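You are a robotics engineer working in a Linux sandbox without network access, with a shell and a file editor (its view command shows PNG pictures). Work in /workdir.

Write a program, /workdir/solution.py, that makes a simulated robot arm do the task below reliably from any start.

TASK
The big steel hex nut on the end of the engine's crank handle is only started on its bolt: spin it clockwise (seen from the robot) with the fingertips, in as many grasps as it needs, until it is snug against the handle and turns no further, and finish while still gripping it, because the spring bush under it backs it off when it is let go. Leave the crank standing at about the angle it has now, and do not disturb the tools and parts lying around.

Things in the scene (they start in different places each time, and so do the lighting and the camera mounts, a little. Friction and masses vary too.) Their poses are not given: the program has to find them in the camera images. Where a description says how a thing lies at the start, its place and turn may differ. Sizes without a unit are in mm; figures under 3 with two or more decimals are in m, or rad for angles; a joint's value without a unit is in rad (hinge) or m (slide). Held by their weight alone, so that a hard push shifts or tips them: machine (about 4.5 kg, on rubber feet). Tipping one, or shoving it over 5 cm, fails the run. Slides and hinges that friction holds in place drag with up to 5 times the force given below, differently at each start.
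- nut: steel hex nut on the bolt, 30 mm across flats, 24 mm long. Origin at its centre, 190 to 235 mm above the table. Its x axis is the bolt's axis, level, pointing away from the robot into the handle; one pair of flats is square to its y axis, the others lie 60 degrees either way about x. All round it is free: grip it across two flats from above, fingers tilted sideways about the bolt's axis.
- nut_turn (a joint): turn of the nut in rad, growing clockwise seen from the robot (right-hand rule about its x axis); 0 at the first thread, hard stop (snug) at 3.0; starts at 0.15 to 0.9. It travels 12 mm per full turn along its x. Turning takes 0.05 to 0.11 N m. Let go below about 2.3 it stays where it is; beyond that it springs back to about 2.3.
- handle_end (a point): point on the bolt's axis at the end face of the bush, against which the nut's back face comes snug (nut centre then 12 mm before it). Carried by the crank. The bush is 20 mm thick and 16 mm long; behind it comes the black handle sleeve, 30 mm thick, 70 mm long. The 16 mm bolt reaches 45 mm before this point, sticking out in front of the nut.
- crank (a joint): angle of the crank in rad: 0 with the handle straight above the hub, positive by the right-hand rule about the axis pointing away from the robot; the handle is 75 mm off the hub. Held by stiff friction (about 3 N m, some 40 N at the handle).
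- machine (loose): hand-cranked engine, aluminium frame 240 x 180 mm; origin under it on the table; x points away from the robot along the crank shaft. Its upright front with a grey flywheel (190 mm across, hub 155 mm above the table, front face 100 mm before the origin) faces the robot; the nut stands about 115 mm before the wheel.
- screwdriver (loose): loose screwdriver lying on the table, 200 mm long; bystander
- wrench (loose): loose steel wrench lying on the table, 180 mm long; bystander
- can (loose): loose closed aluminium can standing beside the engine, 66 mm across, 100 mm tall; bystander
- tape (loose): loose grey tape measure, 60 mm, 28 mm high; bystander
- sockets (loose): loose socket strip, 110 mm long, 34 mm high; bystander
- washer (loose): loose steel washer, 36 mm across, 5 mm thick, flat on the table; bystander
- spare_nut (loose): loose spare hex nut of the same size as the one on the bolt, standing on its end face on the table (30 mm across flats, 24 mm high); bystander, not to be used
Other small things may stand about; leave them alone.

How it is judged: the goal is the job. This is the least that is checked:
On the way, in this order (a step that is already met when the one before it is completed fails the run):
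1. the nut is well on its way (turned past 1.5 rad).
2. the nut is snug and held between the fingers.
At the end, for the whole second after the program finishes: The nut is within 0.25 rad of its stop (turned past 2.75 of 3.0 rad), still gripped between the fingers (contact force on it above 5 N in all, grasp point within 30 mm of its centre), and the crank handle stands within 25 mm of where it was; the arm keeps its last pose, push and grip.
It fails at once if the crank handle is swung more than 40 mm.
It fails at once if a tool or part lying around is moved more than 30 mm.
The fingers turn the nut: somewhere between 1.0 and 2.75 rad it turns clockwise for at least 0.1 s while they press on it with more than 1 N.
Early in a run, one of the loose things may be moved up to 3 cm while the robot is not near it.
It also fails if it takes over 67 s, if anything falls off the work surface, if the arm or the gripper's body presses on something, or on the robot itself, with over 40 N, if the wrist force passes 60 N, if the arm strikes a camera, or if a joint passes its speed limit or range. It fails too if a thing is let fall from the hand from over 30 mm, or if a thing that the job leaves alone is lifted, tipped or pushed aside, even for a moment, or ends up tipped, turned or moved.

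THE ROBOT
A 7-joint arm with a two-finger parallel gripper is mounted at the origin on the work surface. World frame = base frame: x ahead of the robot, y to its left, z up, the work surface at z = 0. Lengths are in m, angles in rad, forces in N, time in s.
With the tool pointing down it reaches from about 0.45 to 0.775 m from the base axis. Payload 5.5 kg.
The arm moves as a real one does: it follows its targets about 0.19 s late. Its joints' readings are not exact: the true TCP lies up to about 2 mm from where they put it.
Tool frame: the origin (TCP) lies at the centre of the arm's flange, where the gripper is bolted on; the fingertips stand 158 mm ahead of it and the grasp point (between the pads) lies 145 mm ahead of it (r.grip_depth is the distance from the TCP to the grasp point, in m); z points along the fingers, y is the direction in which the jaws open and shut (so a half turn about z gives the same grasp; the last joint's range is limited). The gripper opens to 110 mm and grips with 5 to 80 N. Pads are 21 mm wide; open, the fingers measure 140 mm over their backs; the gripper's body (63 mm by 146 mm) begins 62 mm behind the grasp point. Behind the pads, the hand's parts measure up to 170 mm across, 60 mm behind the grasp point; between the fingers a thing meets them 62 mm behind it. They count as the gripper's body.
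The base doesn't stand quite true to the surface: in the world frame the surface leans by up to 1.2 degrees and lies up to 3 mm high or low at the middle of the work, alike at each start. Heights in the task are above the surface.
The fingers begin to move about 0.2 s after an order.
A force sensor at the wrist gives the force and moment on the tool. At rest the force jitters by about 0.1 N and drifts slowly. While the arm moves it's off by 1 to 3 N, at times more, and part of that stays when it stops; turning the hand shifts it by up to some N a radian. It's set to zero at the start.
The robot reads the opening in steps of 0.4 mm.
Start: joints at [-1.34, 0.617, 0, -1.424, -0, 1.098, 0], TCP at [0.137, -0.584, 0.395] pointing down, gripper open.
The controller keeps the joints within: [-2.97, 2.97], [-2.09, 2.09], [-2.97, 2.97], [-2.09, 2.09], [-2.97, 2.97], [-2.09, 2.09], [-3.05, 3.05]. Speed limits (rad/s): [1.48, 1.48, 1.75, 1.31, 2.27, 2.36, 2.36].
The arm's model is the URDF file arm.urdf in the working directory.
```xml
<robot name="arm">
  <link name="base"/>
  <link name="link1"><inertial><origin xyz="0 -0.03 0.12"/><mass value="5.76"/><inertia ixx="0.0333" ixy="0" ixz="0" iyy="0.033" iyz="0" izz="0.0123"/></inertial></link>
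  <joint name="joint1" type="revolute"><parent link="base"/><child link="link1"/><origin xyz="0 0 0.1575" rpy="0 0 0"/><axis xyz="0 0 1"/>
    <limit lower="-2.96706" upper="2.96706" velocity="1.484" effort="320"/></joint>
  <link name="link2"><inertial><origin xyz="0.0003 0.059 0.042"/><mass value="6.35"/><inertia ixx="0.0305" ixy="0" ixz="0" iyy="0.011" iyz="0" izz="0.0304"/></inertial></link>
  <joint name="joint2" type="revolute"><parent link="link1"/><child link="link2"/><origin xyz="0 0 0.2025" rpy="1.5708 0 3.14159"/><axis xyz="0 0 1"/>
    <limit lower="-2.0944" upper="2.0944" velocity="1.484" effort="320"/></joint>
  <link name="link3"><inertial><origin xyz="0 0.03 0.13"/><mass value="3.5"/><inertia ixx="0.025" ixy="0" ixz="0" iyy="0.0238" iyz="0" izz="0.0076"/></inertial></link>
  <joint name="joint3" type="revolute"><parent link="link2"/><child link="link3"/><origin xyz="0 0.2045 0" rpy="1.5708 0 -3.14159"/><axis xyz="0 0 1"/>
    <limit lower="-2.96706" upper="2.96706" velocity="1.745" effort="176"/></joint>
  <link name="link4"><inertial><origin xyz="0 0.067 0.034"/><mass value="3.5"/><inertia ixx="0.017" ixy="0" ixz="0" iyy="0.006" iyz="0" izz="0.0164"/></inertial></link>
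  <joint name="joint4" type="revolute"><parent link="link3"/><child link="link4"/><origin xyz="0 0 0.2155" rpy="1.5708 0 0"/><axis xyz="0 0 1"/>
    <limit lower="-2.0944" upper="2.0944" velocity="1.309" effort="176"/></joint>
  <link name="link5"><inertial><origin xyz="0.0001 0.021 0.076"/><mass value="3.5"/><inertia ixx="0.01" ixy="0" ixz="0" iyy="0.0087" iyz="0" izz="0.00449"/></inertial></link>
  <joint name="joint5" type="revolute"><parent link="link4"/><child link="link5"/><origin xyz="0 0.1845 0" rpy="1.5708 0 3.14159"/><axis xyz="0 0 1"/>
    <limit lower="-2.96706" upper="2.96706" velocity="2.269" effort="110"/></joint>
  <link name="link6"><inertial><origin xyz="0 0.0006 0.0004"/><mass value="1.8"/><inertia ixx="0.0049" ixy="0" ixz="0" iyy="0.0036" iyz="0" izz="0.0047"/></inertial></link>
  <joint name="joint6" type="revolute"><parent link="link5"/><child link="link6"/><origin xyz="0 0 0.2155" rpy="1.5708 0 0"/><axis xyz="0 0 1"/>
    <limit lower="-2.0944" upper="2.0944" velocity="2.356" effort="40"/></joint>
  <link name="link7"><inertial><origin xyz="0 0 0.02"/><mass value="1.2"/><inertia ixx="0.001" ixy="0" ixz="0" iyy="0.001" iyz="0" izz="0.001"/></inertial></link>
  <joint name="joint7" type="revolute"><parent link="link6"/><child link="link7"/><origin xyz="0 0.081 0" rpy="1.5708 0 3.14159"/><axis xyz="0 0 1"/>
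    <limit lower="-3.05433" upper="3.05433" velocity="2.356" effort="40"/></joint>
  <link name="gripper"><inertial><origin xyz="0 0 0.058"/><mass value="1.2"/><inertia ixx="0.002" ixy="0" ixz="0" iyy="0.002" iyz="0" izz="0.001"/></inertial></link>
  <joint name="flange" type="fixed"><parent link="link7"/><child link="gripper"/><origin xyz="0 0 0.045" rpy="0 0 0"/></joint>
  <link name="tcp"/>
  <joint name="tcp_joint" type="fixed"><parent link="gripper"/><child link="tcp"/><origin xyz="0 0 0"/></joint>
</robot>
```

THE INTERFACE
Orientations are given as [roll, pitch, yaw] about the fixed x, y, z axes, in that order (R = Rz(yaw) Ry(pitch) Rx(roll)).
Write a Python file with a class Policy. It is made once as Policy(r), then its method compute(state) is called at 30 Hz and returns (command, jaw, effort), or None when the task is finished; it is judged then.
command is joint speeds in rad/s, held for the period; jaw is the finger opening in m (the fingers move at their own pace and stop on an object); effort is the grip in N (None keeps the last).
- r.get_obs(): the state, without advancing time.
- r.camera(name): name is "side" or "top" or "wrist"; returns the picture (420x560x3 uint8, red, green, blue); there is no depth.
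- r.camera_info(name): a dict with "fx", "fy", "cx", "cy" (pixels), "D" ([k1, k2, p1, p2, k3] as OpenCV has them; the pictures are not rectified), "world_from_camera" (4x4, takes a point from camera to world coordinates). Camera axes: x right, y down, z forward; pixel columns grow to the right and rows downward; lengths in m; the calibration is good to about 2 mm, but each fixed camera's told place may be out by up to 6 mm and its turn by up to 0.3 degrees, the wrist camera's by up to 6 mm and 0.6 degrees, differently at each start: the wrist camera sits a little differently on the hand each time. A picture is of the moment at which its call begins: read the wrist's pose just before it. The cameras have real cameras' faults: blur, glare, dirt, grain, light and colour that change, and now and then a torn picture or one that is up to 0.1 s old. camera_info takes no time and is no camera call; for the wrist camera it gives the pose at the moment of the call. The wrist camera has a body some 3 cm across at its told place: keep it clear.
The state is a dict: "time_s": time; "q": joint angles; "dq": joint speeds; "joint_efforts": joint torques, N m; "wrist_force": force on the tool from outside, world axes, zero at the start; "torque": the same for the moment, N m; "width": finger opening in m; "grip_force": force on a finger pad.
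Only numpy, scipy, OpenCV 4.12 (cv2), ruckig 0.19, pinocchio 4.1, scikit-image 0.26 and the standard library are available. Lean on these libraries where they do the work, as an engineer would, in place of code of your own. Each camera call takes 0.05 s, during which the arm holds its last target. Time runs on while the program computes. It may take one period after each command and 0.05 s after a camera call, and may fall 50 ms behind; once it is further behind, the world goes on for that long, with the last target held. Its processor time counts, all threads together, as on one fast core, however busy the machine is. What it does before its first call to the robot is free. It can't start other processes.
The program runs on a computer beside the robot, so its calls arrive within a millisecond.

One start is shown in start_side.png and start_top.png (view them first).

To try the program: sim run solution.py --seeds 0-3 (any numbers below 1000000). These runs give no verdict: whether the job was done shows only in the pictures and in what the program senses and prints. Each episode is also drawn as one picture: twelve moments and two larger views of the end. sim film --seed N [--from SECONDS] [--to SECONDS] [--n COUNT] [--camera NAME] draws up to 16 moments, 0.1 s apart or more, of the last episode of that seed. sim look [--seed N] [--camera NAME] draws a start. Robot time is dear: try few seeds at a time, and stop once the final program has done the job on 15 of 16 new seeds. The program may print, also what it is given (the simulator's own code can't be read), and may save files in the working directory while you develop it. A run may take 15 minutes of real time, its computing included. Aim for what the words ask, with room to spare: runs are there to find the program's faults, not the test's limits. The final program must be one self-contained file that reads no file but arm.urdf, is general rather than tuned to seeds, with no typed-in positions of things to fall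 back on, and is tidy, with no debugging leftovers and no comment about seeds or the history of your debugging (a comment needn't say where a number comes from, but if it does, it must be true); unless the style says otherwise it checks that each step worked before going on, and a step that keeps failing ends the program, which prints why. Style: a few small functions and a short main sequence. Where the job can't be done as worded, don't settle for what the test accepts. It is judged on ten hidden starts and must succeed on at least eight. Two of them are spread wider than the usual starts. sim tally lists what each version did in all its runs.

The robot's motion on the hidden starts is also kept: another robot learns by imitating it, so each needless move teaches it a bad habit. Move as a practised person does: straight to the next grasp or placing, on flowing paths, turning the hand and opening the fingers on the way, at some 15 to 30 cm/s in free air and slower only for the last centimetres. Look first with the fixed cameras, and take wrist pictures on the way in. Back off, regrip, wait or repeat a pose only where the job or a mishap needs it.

View /workdir/start_side.png

View /workdir/start_top.png

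```bash
cd /workdir; ls -la; sim --help; sim run --help; sim look --help; sim film --help; nproc; python -V
```

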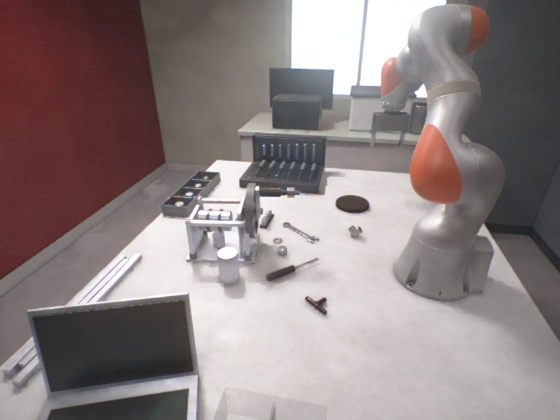

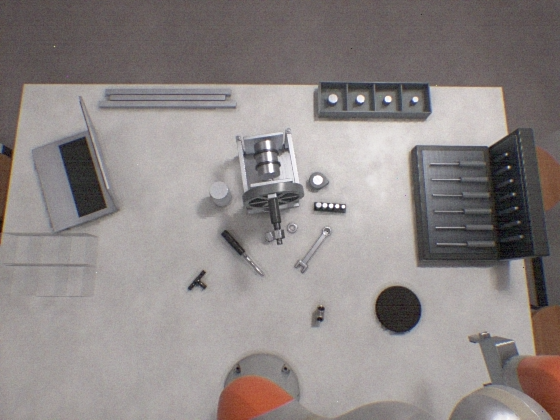

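```text
total 636
drwxr-xr-x  3 agent agent   4096 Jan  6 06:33 .
drwxr-xr-x 23 root  root    4096 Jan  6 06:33 ..
-rw-r--r--  1 agent agent   3282 Jan  1  1970 arm.urdf
drwxr-xr-x  2 agent agent   4096 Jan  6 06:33 pics
-rw-r--r--  1 agent agent 257682 Jan  1  1970 start_side.png
-rw-r--r--  1 agent agent 373053 Jan  1  1970 start_top.png
usage: sim [-h] {run,look,film,tally} ...

positional arguments:
  {run,look,film,tally}

options:
  -h, --help            show this help message and exit
usage: sim run [-h] [--seeds SEEDS] [--film] program

positional arguments:
  program

options:
  -h, --help     show this help message and exit
  --seeds SEEDS
  --film
usage: sim look [-h] [--seed SEED] [--camera CAMERA]

options:
  -h, --help       show this help message and exit
  --seed SEED
  --camera CAMERA
usage: sim film [-h] [--seed SEED] [--from START] [--to STOP] [--n N]
                [--camera CAMERA]

options:
  -h, --help       show this help message and exit
  --seed SEED
  --from START
  --to STOP
  --n N
  --camera CAMERA
4
Python 3.13.15
```

```bash
cd /workdir; for s in 1 2 3; do sim look --seed $s; done; sim look --seed 1 --camera wrist; ls pics; sim tally
```

```text
picture: /workdir/pics/look_1.png
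picture: /workdir/pics/look_2.png
picture: /workdir/pics/look_3.png
picture: /workdir/pics/look_4.png
look_1.png
look_2.png
look_3.png
look_4.png
no runs yet
```

View /workdir/pics/look_1.png

View /workdir/pics/look_2.png

View /workdir/pics/look_4.png

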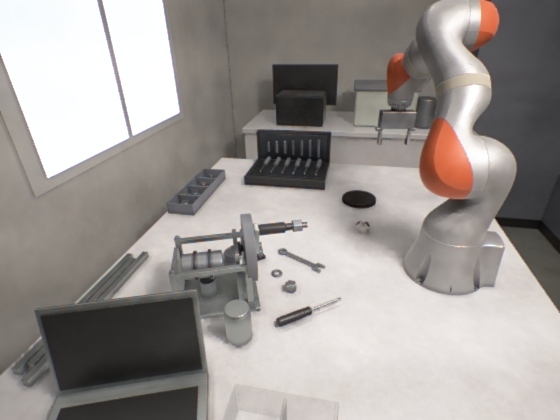

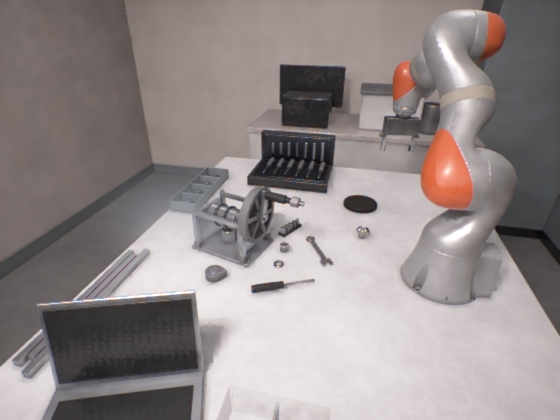

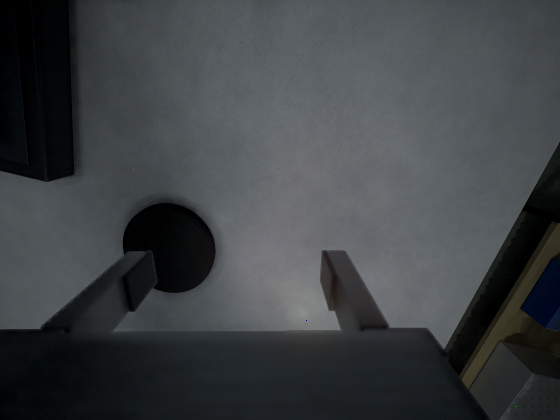

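```bash
cd /workdir; mkdir -p data; cat > probe.py <<'E'
import pickle, numpy as np, os, time
class Policy:
    def __init__(s, r):
        s.r=r
    def compute(s, st):
        r=s.r
        d={'st':st,'gd':r.grip_depth}
        for n in ['top','side','wrist']:
            d[n]=(r.camera(n), r.camera_info(n))
        d['top2']=r.camera('top'); d['side2']=r.camera('side')
        k=time.time_ns()
        pickle.dump(d,open(f'data/p_{k}.pkl','wb'))
        print(k)
        return None
E
sim run probe.py --seeds 0-11; ls data; python - <<'E'
import pickle,glob,numpy as np
np.set_printoptions(precision=4,suppress=True)
for f in sorted(glob.glob('data/p_*'))[:2]:
    d=pickle.load(open(f,'rb'));print(d['st'],d['gd'])
    for n in ['top','side','wrist']: print(n,d[n][1])
E
```

```text
seed 0: ran (1.55 s)
  peaks (forces smoothed over 0.04 s; joint_speed as a share of its limit): {'wrist_N': 0.06, 'joint_speed': 0.0}
  printed:
    1799217251078827146
seed 1: ran (1.55 s)
  peaks (forces smoothed over 0.04 s; joint_speed as a share of its limit): {'wrist_N': 0.06, 'joint_speed': 0.0}
  printed:
    1799217249653936397
seed 2: ran (1.55 s)
  peaks (forces smoothed over 0.04 s; joint_speed as a share of its limit): {'wrist_N': 0.06, 'joint_speed': 0.0}
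  printed:
    1799217249378037146
seed 3: ran (1.55 s)
  peaks (forces smoothed over 0.04 s; joint_speed as a share of its limit): {'wrist_N': 0.06, 'joint_speed': 0.0}
  printed:
    1799217248588760341
seed 4: ran (1.55 s)
  peaks (forces smoothed over 0.04 s; joint_speed as a share of its limit): {'wrist_N': 0.06, 'joint_speed': 0.0}
  printed:
    1799217257638961735
seed 5: ran (1.55 s)
  peaks (forces smoothed over 0.04 s; joint_speed as a share of its limit): {'wrist_N': 0.06, 'joint_speed': 0.0}
  printed:
    1799217258736378369
seed 6: ran (1.55 s)
  peaks (forces smoothed over 0.04 s; joint_speed as a share of its limit): {'wrist_N': 0.06, 'joint_speed': 0.0}
  printed:
    1799217259124230485
seed 7: ran (1.55 s)
  peaks (forces smoothed over 0.04 s; joint_speed as a share of its limit): {'wrist_N': 0.06, 'joint_speed': 0.0}
  printed:
    1799217260572431334
seed 8: ran (1.55 s)
  peaks (forces smoothed over 0.04 s; joint_speed as a share of its limit): {'wrist_N': 0.06, 'joint_speed': 0.0}
  printed:
    1799217266166046584
seed 9: ran (1.55 s)
  peaks (forces smoothed over 0.04 s; joint_speed as a share of its limit): {'wrist_N': 0.06, 'joint_speed': 0.0}
  printed:
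    1799217267684024038
seed 10: ran (1.55 s)
  peaks (forces smoothed over 0.04 s; joint_speed as a share of its limit): {'wrist_N': 0.06, 'joint_speed': 0.0}
  printed:
    1799217267962186996
seed 11: ran (1.55 s)
  peaks (forces smoothed over 0.04 s; joint_speed as a share of its limit): {'wrist_N': 0.06, 'joint_speed': 0.0}
  printed:
    1799217269512795569
12 run
p_1799217248588760341.pkl
p_1799217249378037146.pkl
p_1799217249653936397.pkl
p_1799217251078827146.pkl
p_1799217257638961735.pkl
p_1799217258736378369.pkl
p_1799217259124230485.pkl
p_1799217260572431334.pkl
p_1799217266166046584.pkl
p_1799217267684024038.pkl
p_1799217267962186996.pkl
p_1799217269512795569.pkl
{'time_s': 0.0, 'q': array([-1.34  ,  0.6173, -0.    , -1.4244,  0.    ,  1.0983,  0.    ]), 'dq': array([ 0.0003,  0.0013, -0.0005, -0.0014,  0.0001, -0.0008, -0.0001]), 'joint_efforts': array([  1.1695, -60.2785,   0.1171,  24.6357,  -0.5587,   0.0246,
         0.0124]), 'wrist_force': array([0., 0., 0.]), 'torque': array([-0.0027, -0.0037, -0.0057]), 'grip_force': 0.0, 'width': 0.110476} 0.145
top {'fx': 376.80125, 'fy': 376.74, 'cx': 274.90625, 'cy': 213.9625, 'D': array([-0.0498,  0.0519, -0.0003,  0.0008, -0.0152]), 'world_from_camera': array([[ 0.0231, -0.9879,  0.1536,  0.3401],
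       [-0.9997, -0.0234, -0.0001, -0.0295],
       [ 0.0037, -0.1535, -0.9881,  1.304 ],
       [ 0.    ,  0.    ,  0.    ,  1.    ]])}
side {'fx': 342.83375, 'fy': 342.37875, 'cx': 279.4825, 'cy': 208.345, 'D': array([-0.0513,  0.063 , -0.0003,  0.0013, -0.0217]), 'world_from_camera': array([[-0.9755, -0.1202,  0.1842,  0.31  ],
       [-0.2181,  0.4207, -0.8806,  0.9666],
       [ 0.0283, -0.8992, -0.4366,  0.68  ],
       [ 0.    ,  0.    ,  0.    ,  1.    ]])}
wrist {'fx': 235.41, 'fy': 252.27999999999997, 'cx': 274.18, 'cy': 207.4, 'D': array([0., 0., 0., 0., 0.]), 'world_from_camera': array([[-0.9734, -0.2182, -0.07  ,  0.1364],
       [-0.2292,  0.9263,  0.299 , -0.6665],
       [-0.0004,  0.307 , -0.9517,  0.3763],
       [ 0.    ,  0.    ,  0.    ,  1.    ]])}
{'time_s': 0.0, 'q': array([-1.34  ,  0.6173,  0.    , -1.4244, -0.    ,  1.0983,  0.    ]), 'dq': array([ 0.0016,  0.0008,  0.0016, -0.002 ,  0.0013,  0.0014,  0.0002]), 'joint_efforts': array([  1.1583, -60.2833,   0.1113,  24.6459,  -0.5584,   0.0182,
        -0.0018]), 'wrist_force': array([0., 0., 0.]), 'torque': array([ 0.001 ,  0.0053, -0.0029]), 'grip_force': 0.0, 'width': 0.110476} 0.145
top {'fx': 376.80125, 'fy': 376.74, 'cx': 274.90625, 'cy': 213.9625, 'D': array([-0.0498,  0.0519, -0.0003,  0.0008, -0.0152]), 'world_from_camera': array([[-0.1109, -0.9767,  0.1836,  0.327 ],
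       [-0.9937,  0.1063, -0.0348, -0.0127],
       [ 0.0144, -0.1863, -0.9824,  1.3031],
       [ 0.    ,  0.    ,  0.    ,  1.    ]])}
side {'fx': 342.83375, 'fy': 342.37875, 'cx': 279.4825, 'cy': 208.345, 'D': array([-0.0513,  0.063 , -0.0003,  0.0013, -0.0217]), 'world_from_camera': array([[-0.9732, -0.1284,  0.1911,  0.3269],
       [-0.2291,  0.4588, -0.8585,  0.9613],
       [ 0.0225, -0.8792, -0.4759,  0.7153],
       [ 0.    ,  0.    ,  0.    ,  1.    ]])}
wrist {'fx': 235.41, 'fy': 252.27999999999997, 'cx': 274.18, 'cy': 207.4, 'D': array([0., 0., 0., 0., 0.]), 'world_from_camera': array([[-0.9734, -0.2182, -0.07  ,  0.1364],
       [-0.2292,  0.9263,  0.299 , -0.6665],
       [-0.0004,  0.307 , -0.9517,  0.3763],
       [ 0.    ,  0.    ,  0.    ,  1.    ]])}
```

```bash
cd /workdir; cat > sheet.py <<'E'
import pickle,glob,numpy as np,cv2
fs=sorted(glob.glob('data/p_*'))
def proj(P,i):
    T=np.linalg.inv(i['world_from_camera']);p=T[:3,:3]@P+T[:3,3]
    return int(i['fx']*p[0]/p[2]+i['cx']),int(i['fy']*p[1]/p[2]+i['cy'])
for n in ['top','side']:
    t=[]
    for f in fs:
        d=pickle.load(open(f,'rb'));im,i=d[n]
        u,v=proj(np.array([.62,0,.18]),i)
        c=cv2.getRectSubPix(im,(220,180),(u,v))
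        t.append(cv2.resize(c,None,fx=2.2,fy=2.2,interpolation=cv2.INTER_CUBIC))
    cv2.imwrite(f'pics/s_{n}.png',np.vstack([np.hstack(t[k:k+4]) for k in (0,4,8)])[...,::-1])
E
python sheet.py
```

View /workdir/pics/s_top.png

View /workdir/pics/s_side.png

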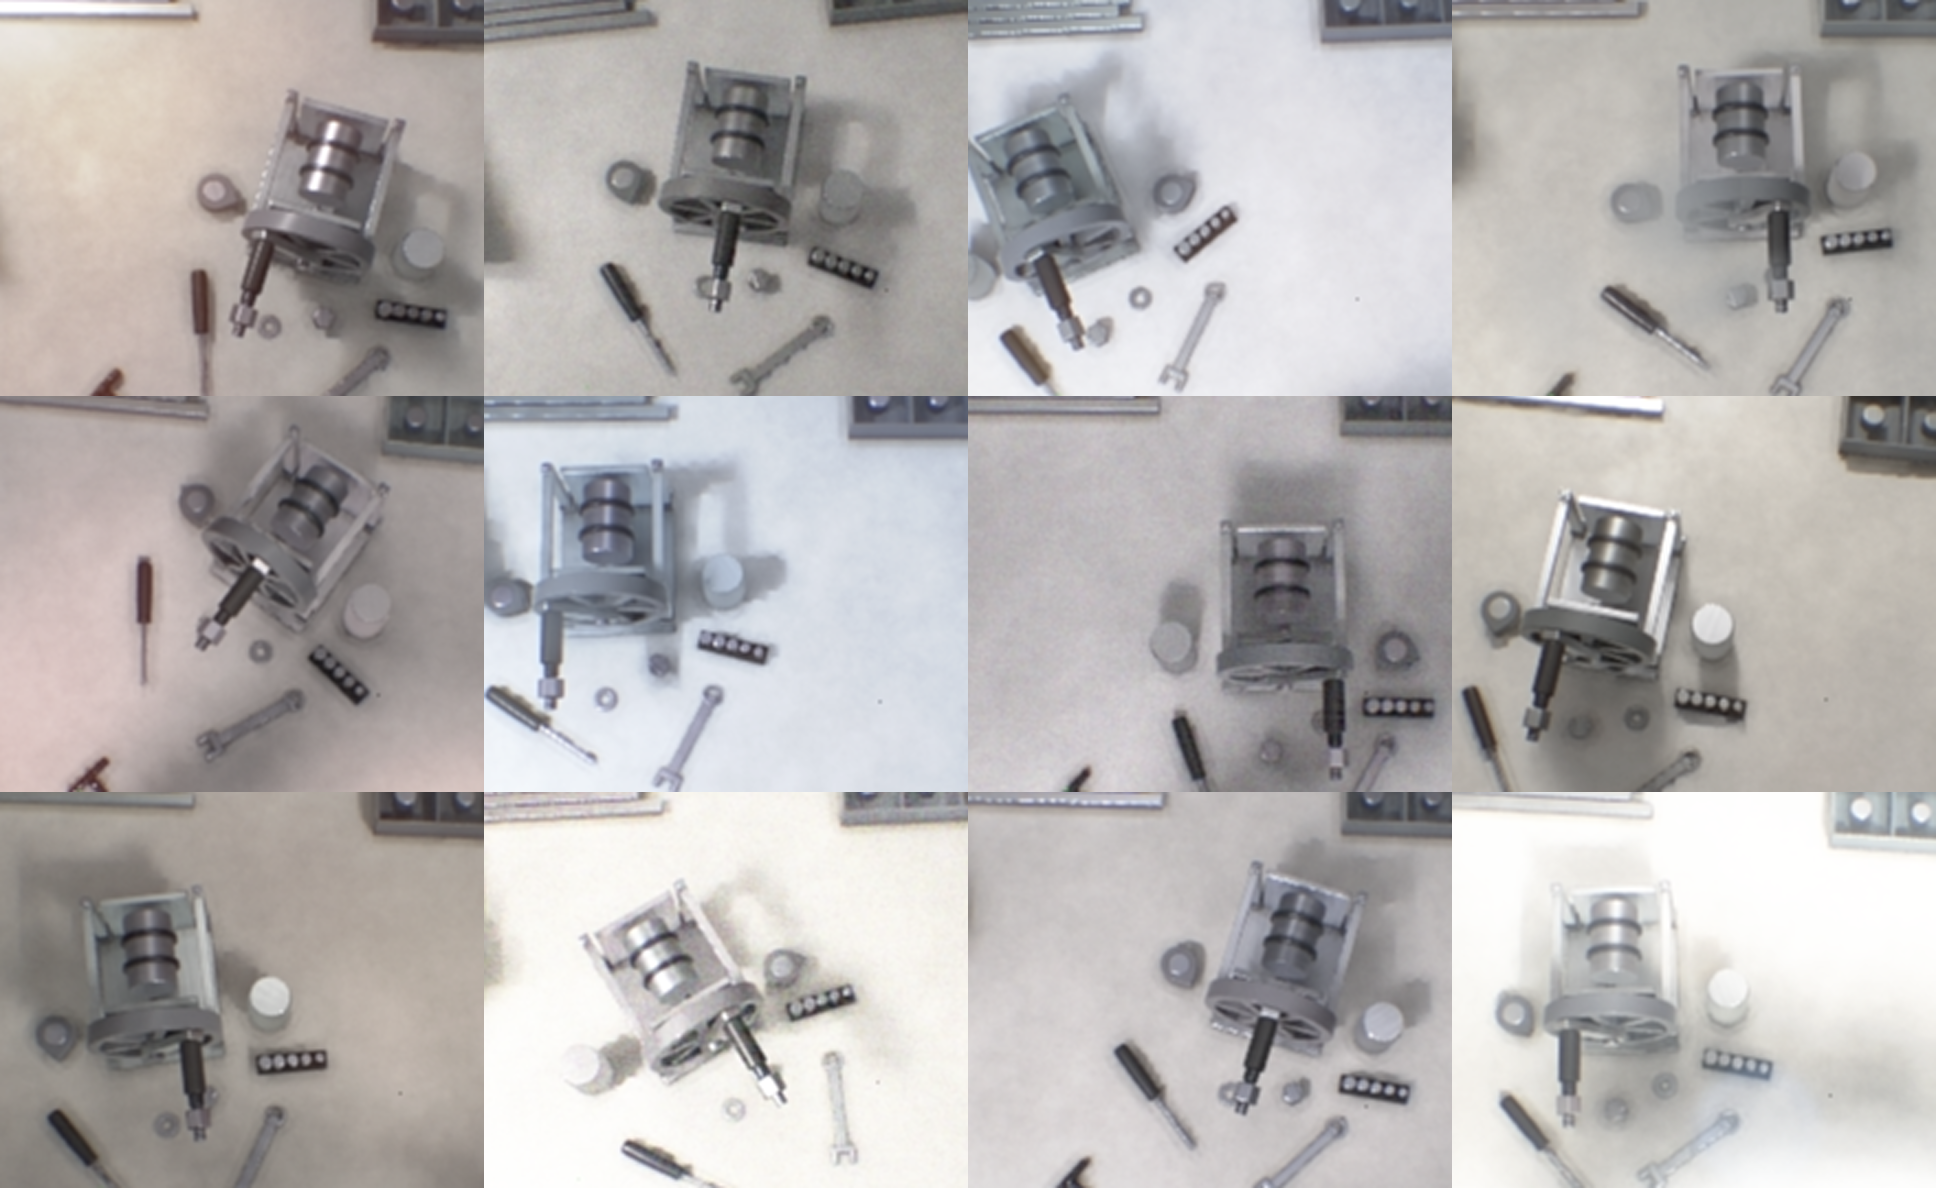

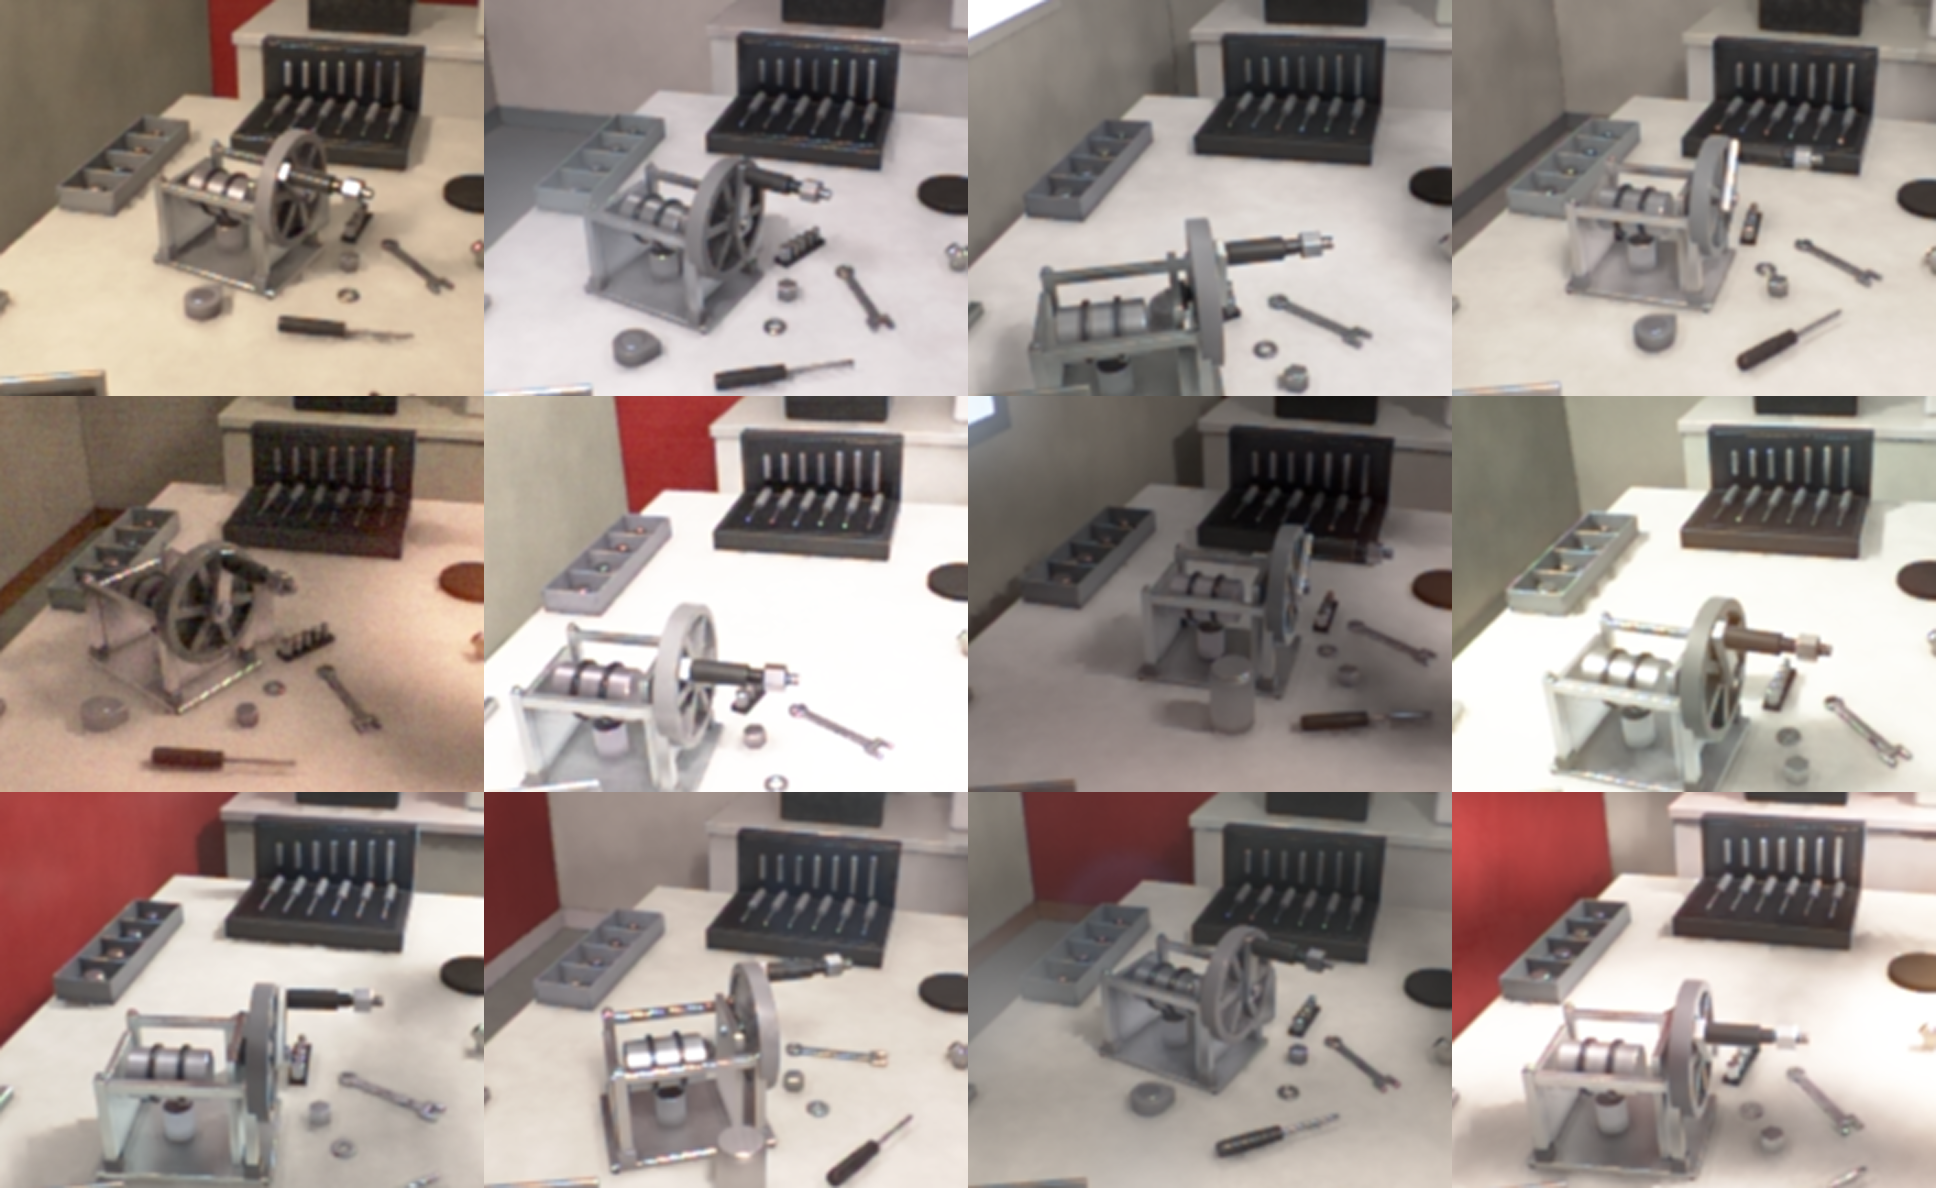

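```bash
cd /workdir; cat > v0.py <<'E'
import numpy as np,cv2
def project(P,i):
    T=i['world_from_camera'];p=(P-T[:3,3])@T[:3,:3]
    x=p[...,0]/p[...,2];y=p[...,1]/p[...,2];k1,k2,p1,p2,k3=i['D'];r=x*x+y*y
    g=1+r*(k1+r*(k2+r*k3))
    return np.stack([i['fx']*(x*g+2*p1*x*y+p2*(r+2*x*x))+i['cx'],i['fy']*(y*g+p1*(r+2*y*y)+2*p2*x*y)+i['cy']],-1)
def cands(im,i,n=5):
    g=np.log(cv2.cvtColor(im,cv2.COLOR_RGB2GRAY).astype(np.float32)+10)
    s=.003;a=(np.arange(240)-120)*s
    X,Y=np.meshgrid(a,a,indexing='ij');out=[]
    for yaw in np.radians(np.arange(-55,56,5)):
        c,sn=np.cos(yaw),np.sin(yaw)
        P=np.stack([.6+c*X-sn*Y,sn*X+c*Y,0*X+.21],-1)
        w=cv2.remap(g,project(P,i).astype(np.float32),None,cv2.INTER_LINEAR)
        core=cv2.blur(w,(7,23));fl=cv2.blur(w,(3,23))
        sc=np.minimum(np.roll(fl,8,1),np.roll(fl,-8,1))-core
        pk=(sc==cv2.dilate(sc,np.ones((15,15))))&(sc>.1)
        out+=[(sc[u,v],*P[u,v,:2],yaw) for u,v in zip(*np.nonzero(pk))]
    out.sort(reverse=True);k=[]
    for o in out:
        if all(np.hypot(o[1]-q[1],o[2]-q[2])>.04 for q in k):k.append(o)
    return k[:n]
if __name__=='__main__':
    import pickle,glob
    np.set_printoptions(precision=3,suppress=True)
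    for f in sorted(glob.glob('data/p_*')):
        d=pickle.load(open(f,'rb'));print(np.array(cands(*d['top'],4)).tolist().__class__, *[np.array(c) for c in cands(*d['top'],4)])
E
python v0.py
python - <<'E'
import pickle,glob,numpy as np,cv2
fs=sorted(glob.glob('data/p_*'))
t=[]
for f in fs:
    d=pickle.load(open(f,'rb'));im=d['wrist'][0]
    im=(255*(im/np.percentile(im,99))**.7).clip(0,255).astype(np.uint8)
    t.append(im[200:400])
cv2.imwrite('pics/s.png',np.vstack([np.hstack(t[k:k+3]) for k in (0,3,6,9)])[...,::-1])
E
```

View /workdir/pics/s.png

```text
<class 'list'> [ 1.055  0.246 -0.342  0.   ] [ 0.804  0.5   -0.021 -0.349] [0.8   0.466 0.049 0.087] [ 0.687  0.425 -0.476  0.436]
<class 'list'> [ 1.083  0.243 -0.339  0.   ] [ 0.954  0.537  0.01  -0.349] [0.941 0.494 0.147 0.524] [ 0.704  0.422 -0.47   0.436]
<class 'list'> [ 1.07   0.273 -0.33  -0.087] [0.779 0.416 0.253 0.698] [0.776 0.489 0.209 0.349] [ 0.722  0.418 -0.462  0.436]
<class 'list'> [ 1.035  0.243 -0.339  0.   ] [ 0.728  0.557 -0.117 -0.087] [ 0.714  0.422 -0.47   0.436] [0.686 0.464 0.077 0.96 ]
<class 'list'> [0.882 0.606 0.133 0.087] [ 0.771  0.598  0.013 -0.611] [ 0.753  0.423 -0.473  0.436] [ 0.748  0.554  0.481 -0.698]
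<class 'list'> [ 1.003  0.261 -0.339  0.   ] [ 0.685  0.421 -0.468  0.436] [0.649 0.468 0.283 0.96 ] [0.605 0.537 0.234 0.   ]
<class 'list'> [ 1.266  0.279 -0.345  0.   ] [0.951 0.415 0.025 0.349] [ 0.796  0.465 -0.163 -0.087] [ 0.787  0.544  0.493 -0.698]
<class 'list'> [ 1.183  0.252 -0.339  0.   ] [0.94  0.412 0.259 0.524] [ 0.776  0.425 -0.476  0.436] [0.67  0.613 0.492 0.785]
<class 'list'> [ 0.996  0.282 -0.339  0.   ] [0.889 0.417 0.218 0.698] [ 0.854  0.553  0.494 -0.698] [0.845 0.501 0.062 0.175]
<class 'list'> [ 0.964  0.243 -0.339  0.   ] [0.695 0.387 0.098 0.96 ] [ 0.676  0.527 -0.034  0.436] [ 0.675  0.422 -0.47   0.436]
<class 'list'> [ 1.175  0.276 -0.339  0.   ] [ 0.964  0.525 -0.065 -0.349] [0.902 0.497 0.089 0.611] [ 0.73   0.423 -0.473  0.436]
<class 'list'> [0.663 0.424 0.218 0.785] [0.543 0.495 0.163 0.087] [ 0.52   0.547  0.483 -0.698] [ 0.33   0.422 -0.47   0.436]
```

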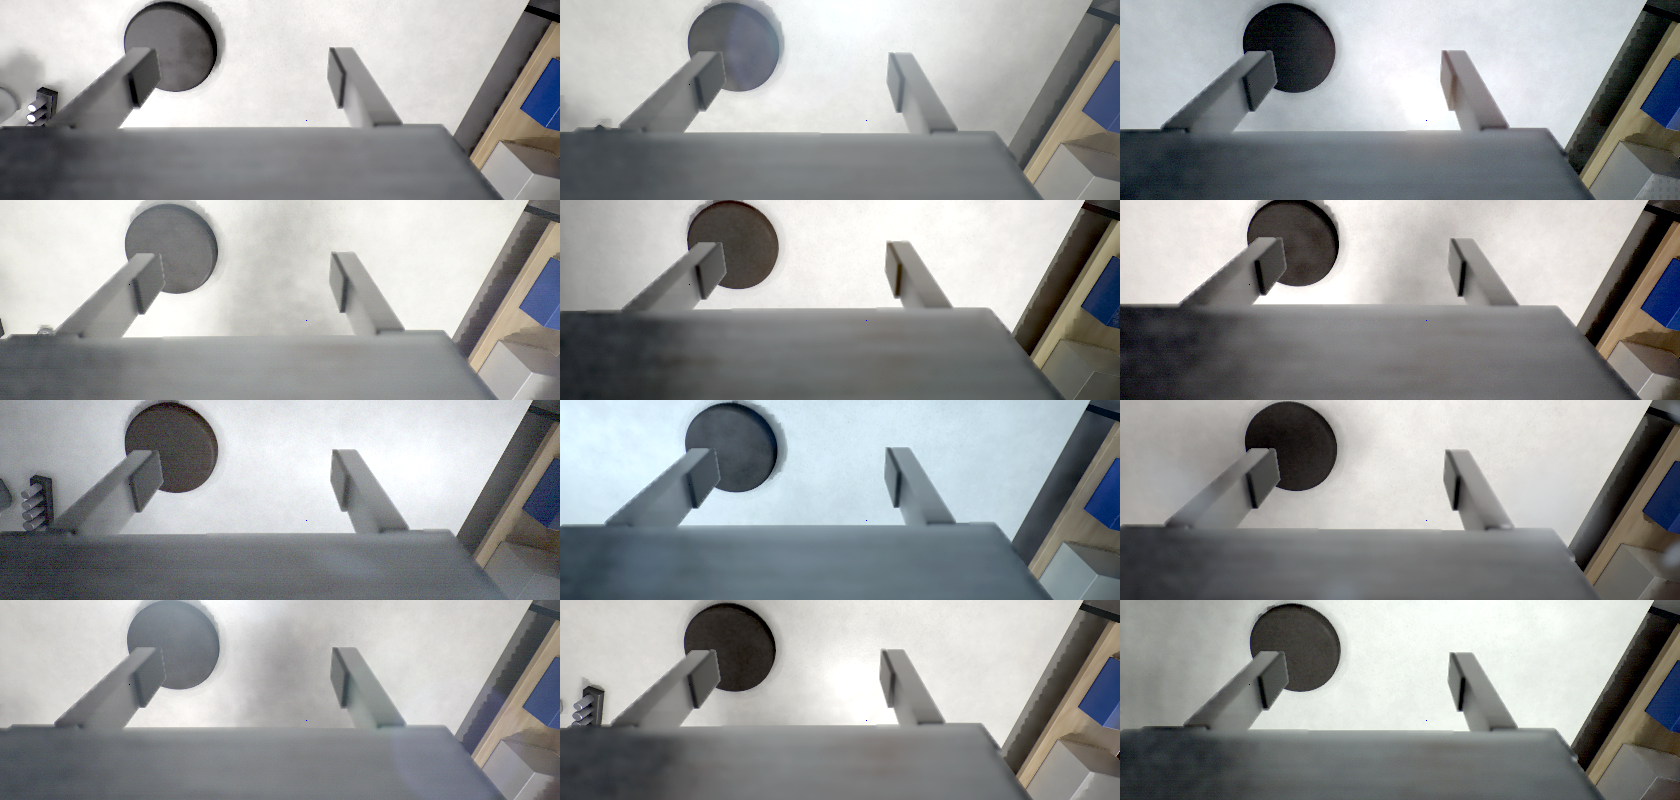

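```bash
cd /workdir; cat > v1.py <<'E'
import numpy as np,cv2,pickle,glob
from v0 import *
def rz(a):
    c,s=np.cos(a),np.sin(a);return np.array([[c,-s,0],[s,c,0],[0,0,1]])
fs=sorted(glob.glob('data/p_*'))
t=[]
for k in (7,1,10):
    d=pickle.load(open(fs[k],'rb'));row=[]
    for n in ('top','side'):
        im,i=d[n];im=((im.astype(int)+d[n+'2'])//2).astype(np.uint8)
        u,v=project(np.array([.64,{7:.08,1:-.03,10:-.09}[k],.13]),i)
        row.append(cv2.resize(cv2.getRectSubPix(im,(150,150),(u,v)),None,fx=4.4,fy=4.4,interpolation=cv2.INTER_CUBIC))
    t.append(np.vstack(row))
cv2.imwrite('pics/s.png',np.hstack(t)[...,::-1])
E
python v1.py
```

View /workdir/pics/s.png

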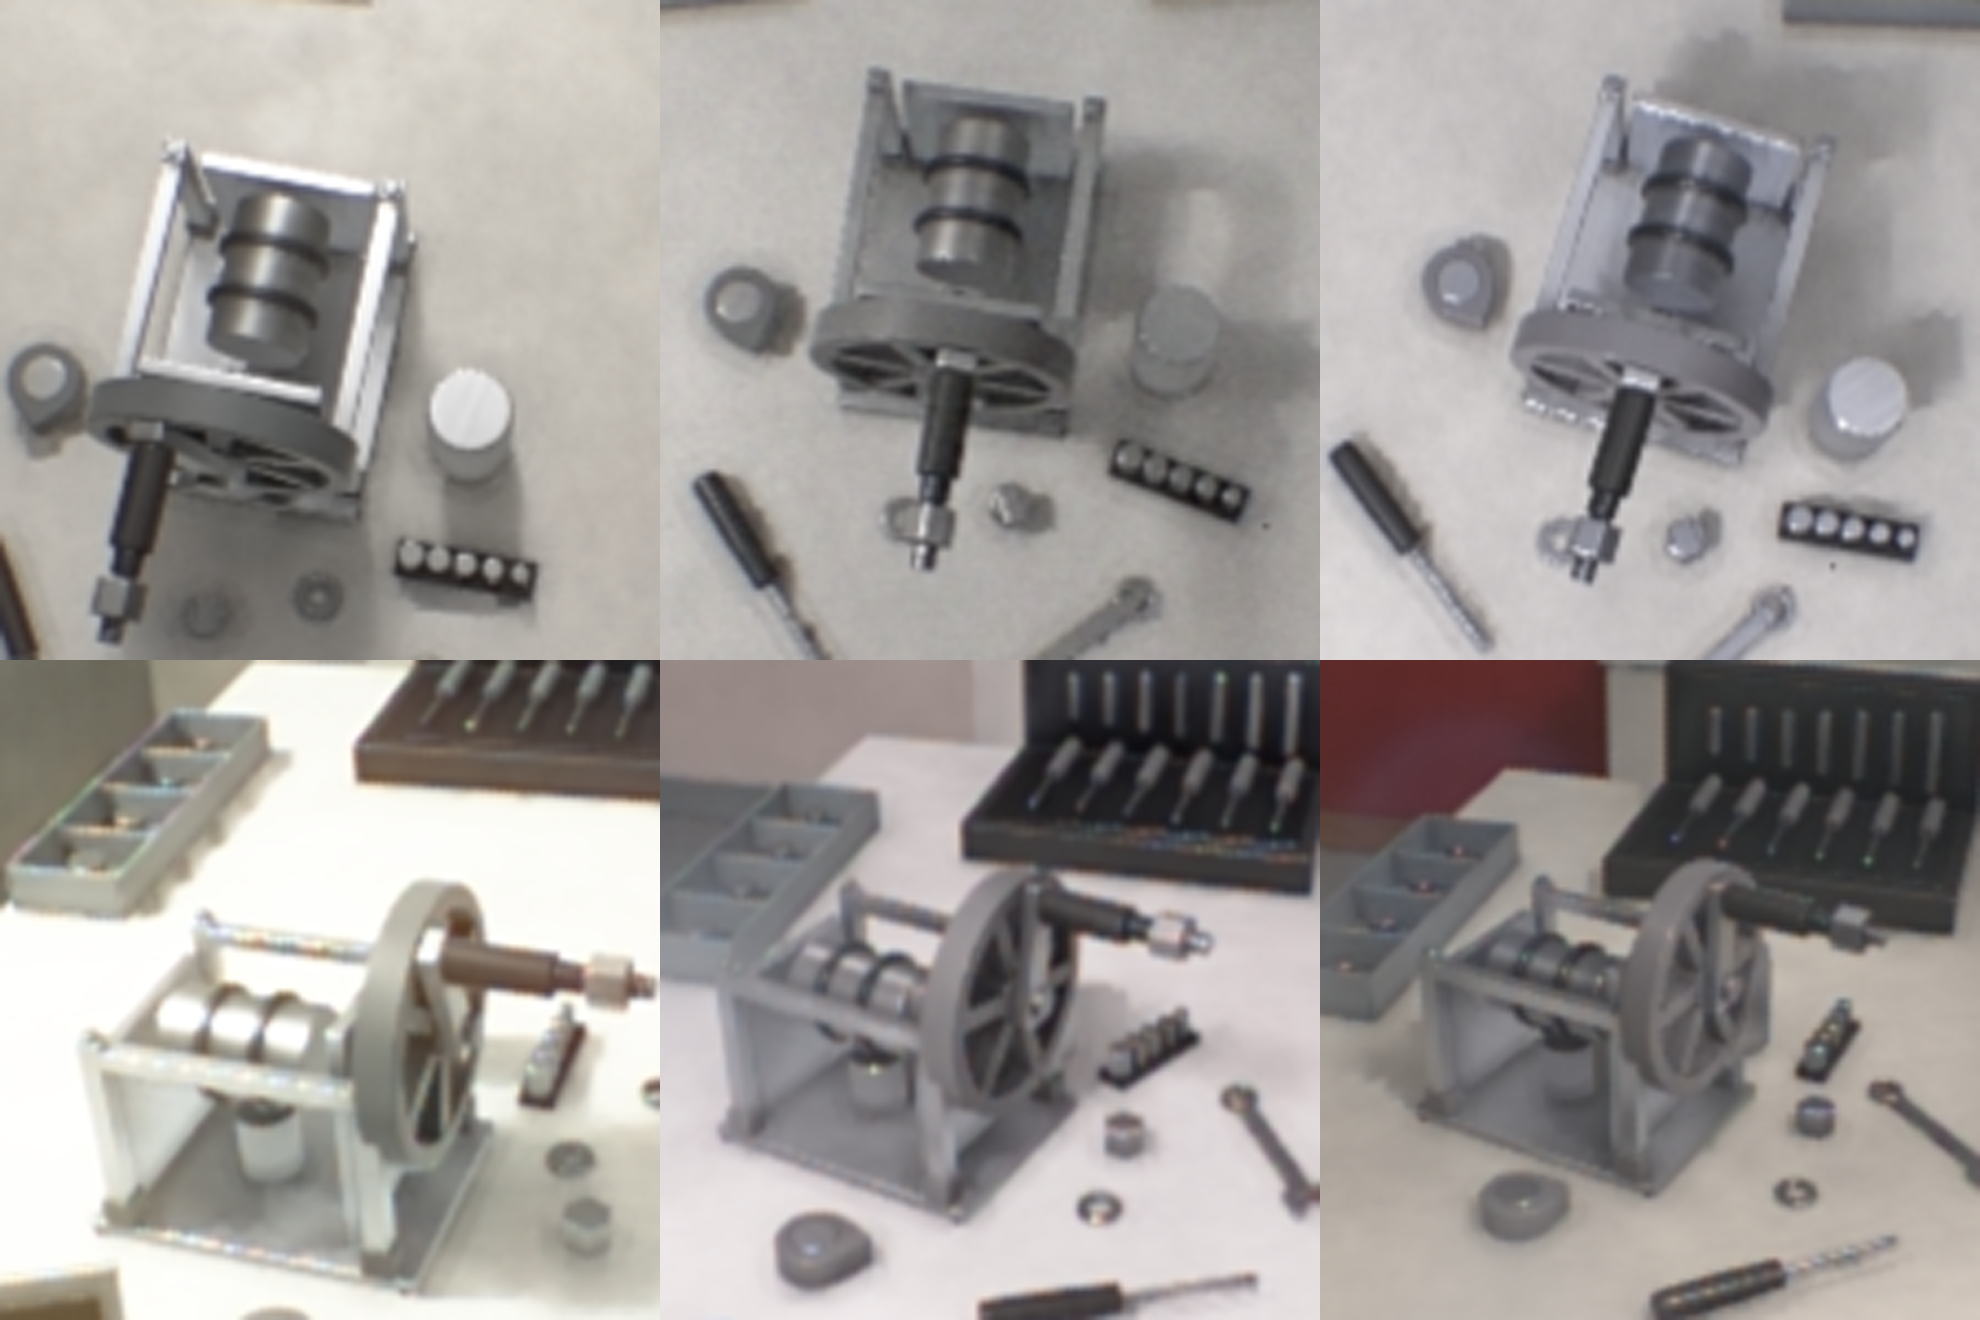

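```bash
cd /workdir; cat > v2.py <<'E'
from v1 import *
from scipy.optimize import least_squares
np.set_printoptions(precision=3,suppress=True)
pts={7:dict(rl=((175,152),(93,1043)),rr=((388,190),(203,922)),nut=((118,596),(610,980)),sl=((152,442),(447,960)),ring1=((275,238),(232,988)),ring2=((262,292),(285,994))),
1:dict(rl=((880,80),(730,982)),rr=((1095,108),(850,890)),nut=((928,523),(1172,932)),sl=((952,372),(1045,905)),ring1=((978,160),(855,945)),ring2=((970,214),(897,958))),
10:dict(rl=((1613,88),(1435,955)),rr=((1822,150),(1540,885)),nut=((1592,540),(1852,928)),sl=((1636,392),(1728,897)),ring1=((1700,178),(1560,940)),ring2=((1684,230),(1603,950)))}
for col,k in enumerate((7,1,10)):
    d=pickle.load(open(fs[k],'rb'));R={}
    for nm,uv in pts[k].items():
        obs=[]
        for row,n in enumerate(('top','side')):
            c=project(np.array([.64,{7:.08,1:-.03,10:-.09}[k],.13]),d[n][1])
            obs.append(c+(np.array(uv[row])-[660*col,660*row]-329.5)/4.4)
        s=least_squares(lambda P:np.r_[project(P,d['top'][1])-obs[0],project(P,d['side'][1])-obs[1]],[.6,0,.2]);R[nm]=s.x
    v=R['rl']-R['rr'];yaw=np.arctan2(-v[0],v[1]);m=(R['rl']+R['rr'])/2;m[2]=0
    print(k,yaw,R['nut'])
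    for nm in R:print(nm,(R[nm]-m)@rz(yaw))
E
python v2.py
```

```text
7 -0.07868555015021711 [0.423 0.182 0.226]
rl [-0.     0.079  0.152]
rr [-0.    -0.079  0.156]
nut [-0.33   0.028  0.226]
sl [-0.227  0.03   0.224]
ring1 [-0.054 -0.008  0.152]
ring2 [-0.095 -0.007  0.155]
1 -0.2606131071582931 [0.488 0.025 0.23 ]
rl [0.    0.08  0.141]
rr [ 0.    -0.08   0.153]
nut [-0.334 -0.014  0.23 ]
sl [-0.231 -0.014  0.225]
ring1 [-0.056 -0.003  0.152]
ring2 [-0.098 -0.004  0.151]
10 -0.25561401960337604 [ 0.473 -0.051  0.229]
rl [-0.     0.079  0.15 ]
rr [ 0.    -0.079  0.151]
nut [-0.332  0.     0.229]
sl [-0.228  0.     0.228]
ring1 [-0.055 -0.004  0.148]
ring2 [-0.097 -0.003  0.15 ]
```

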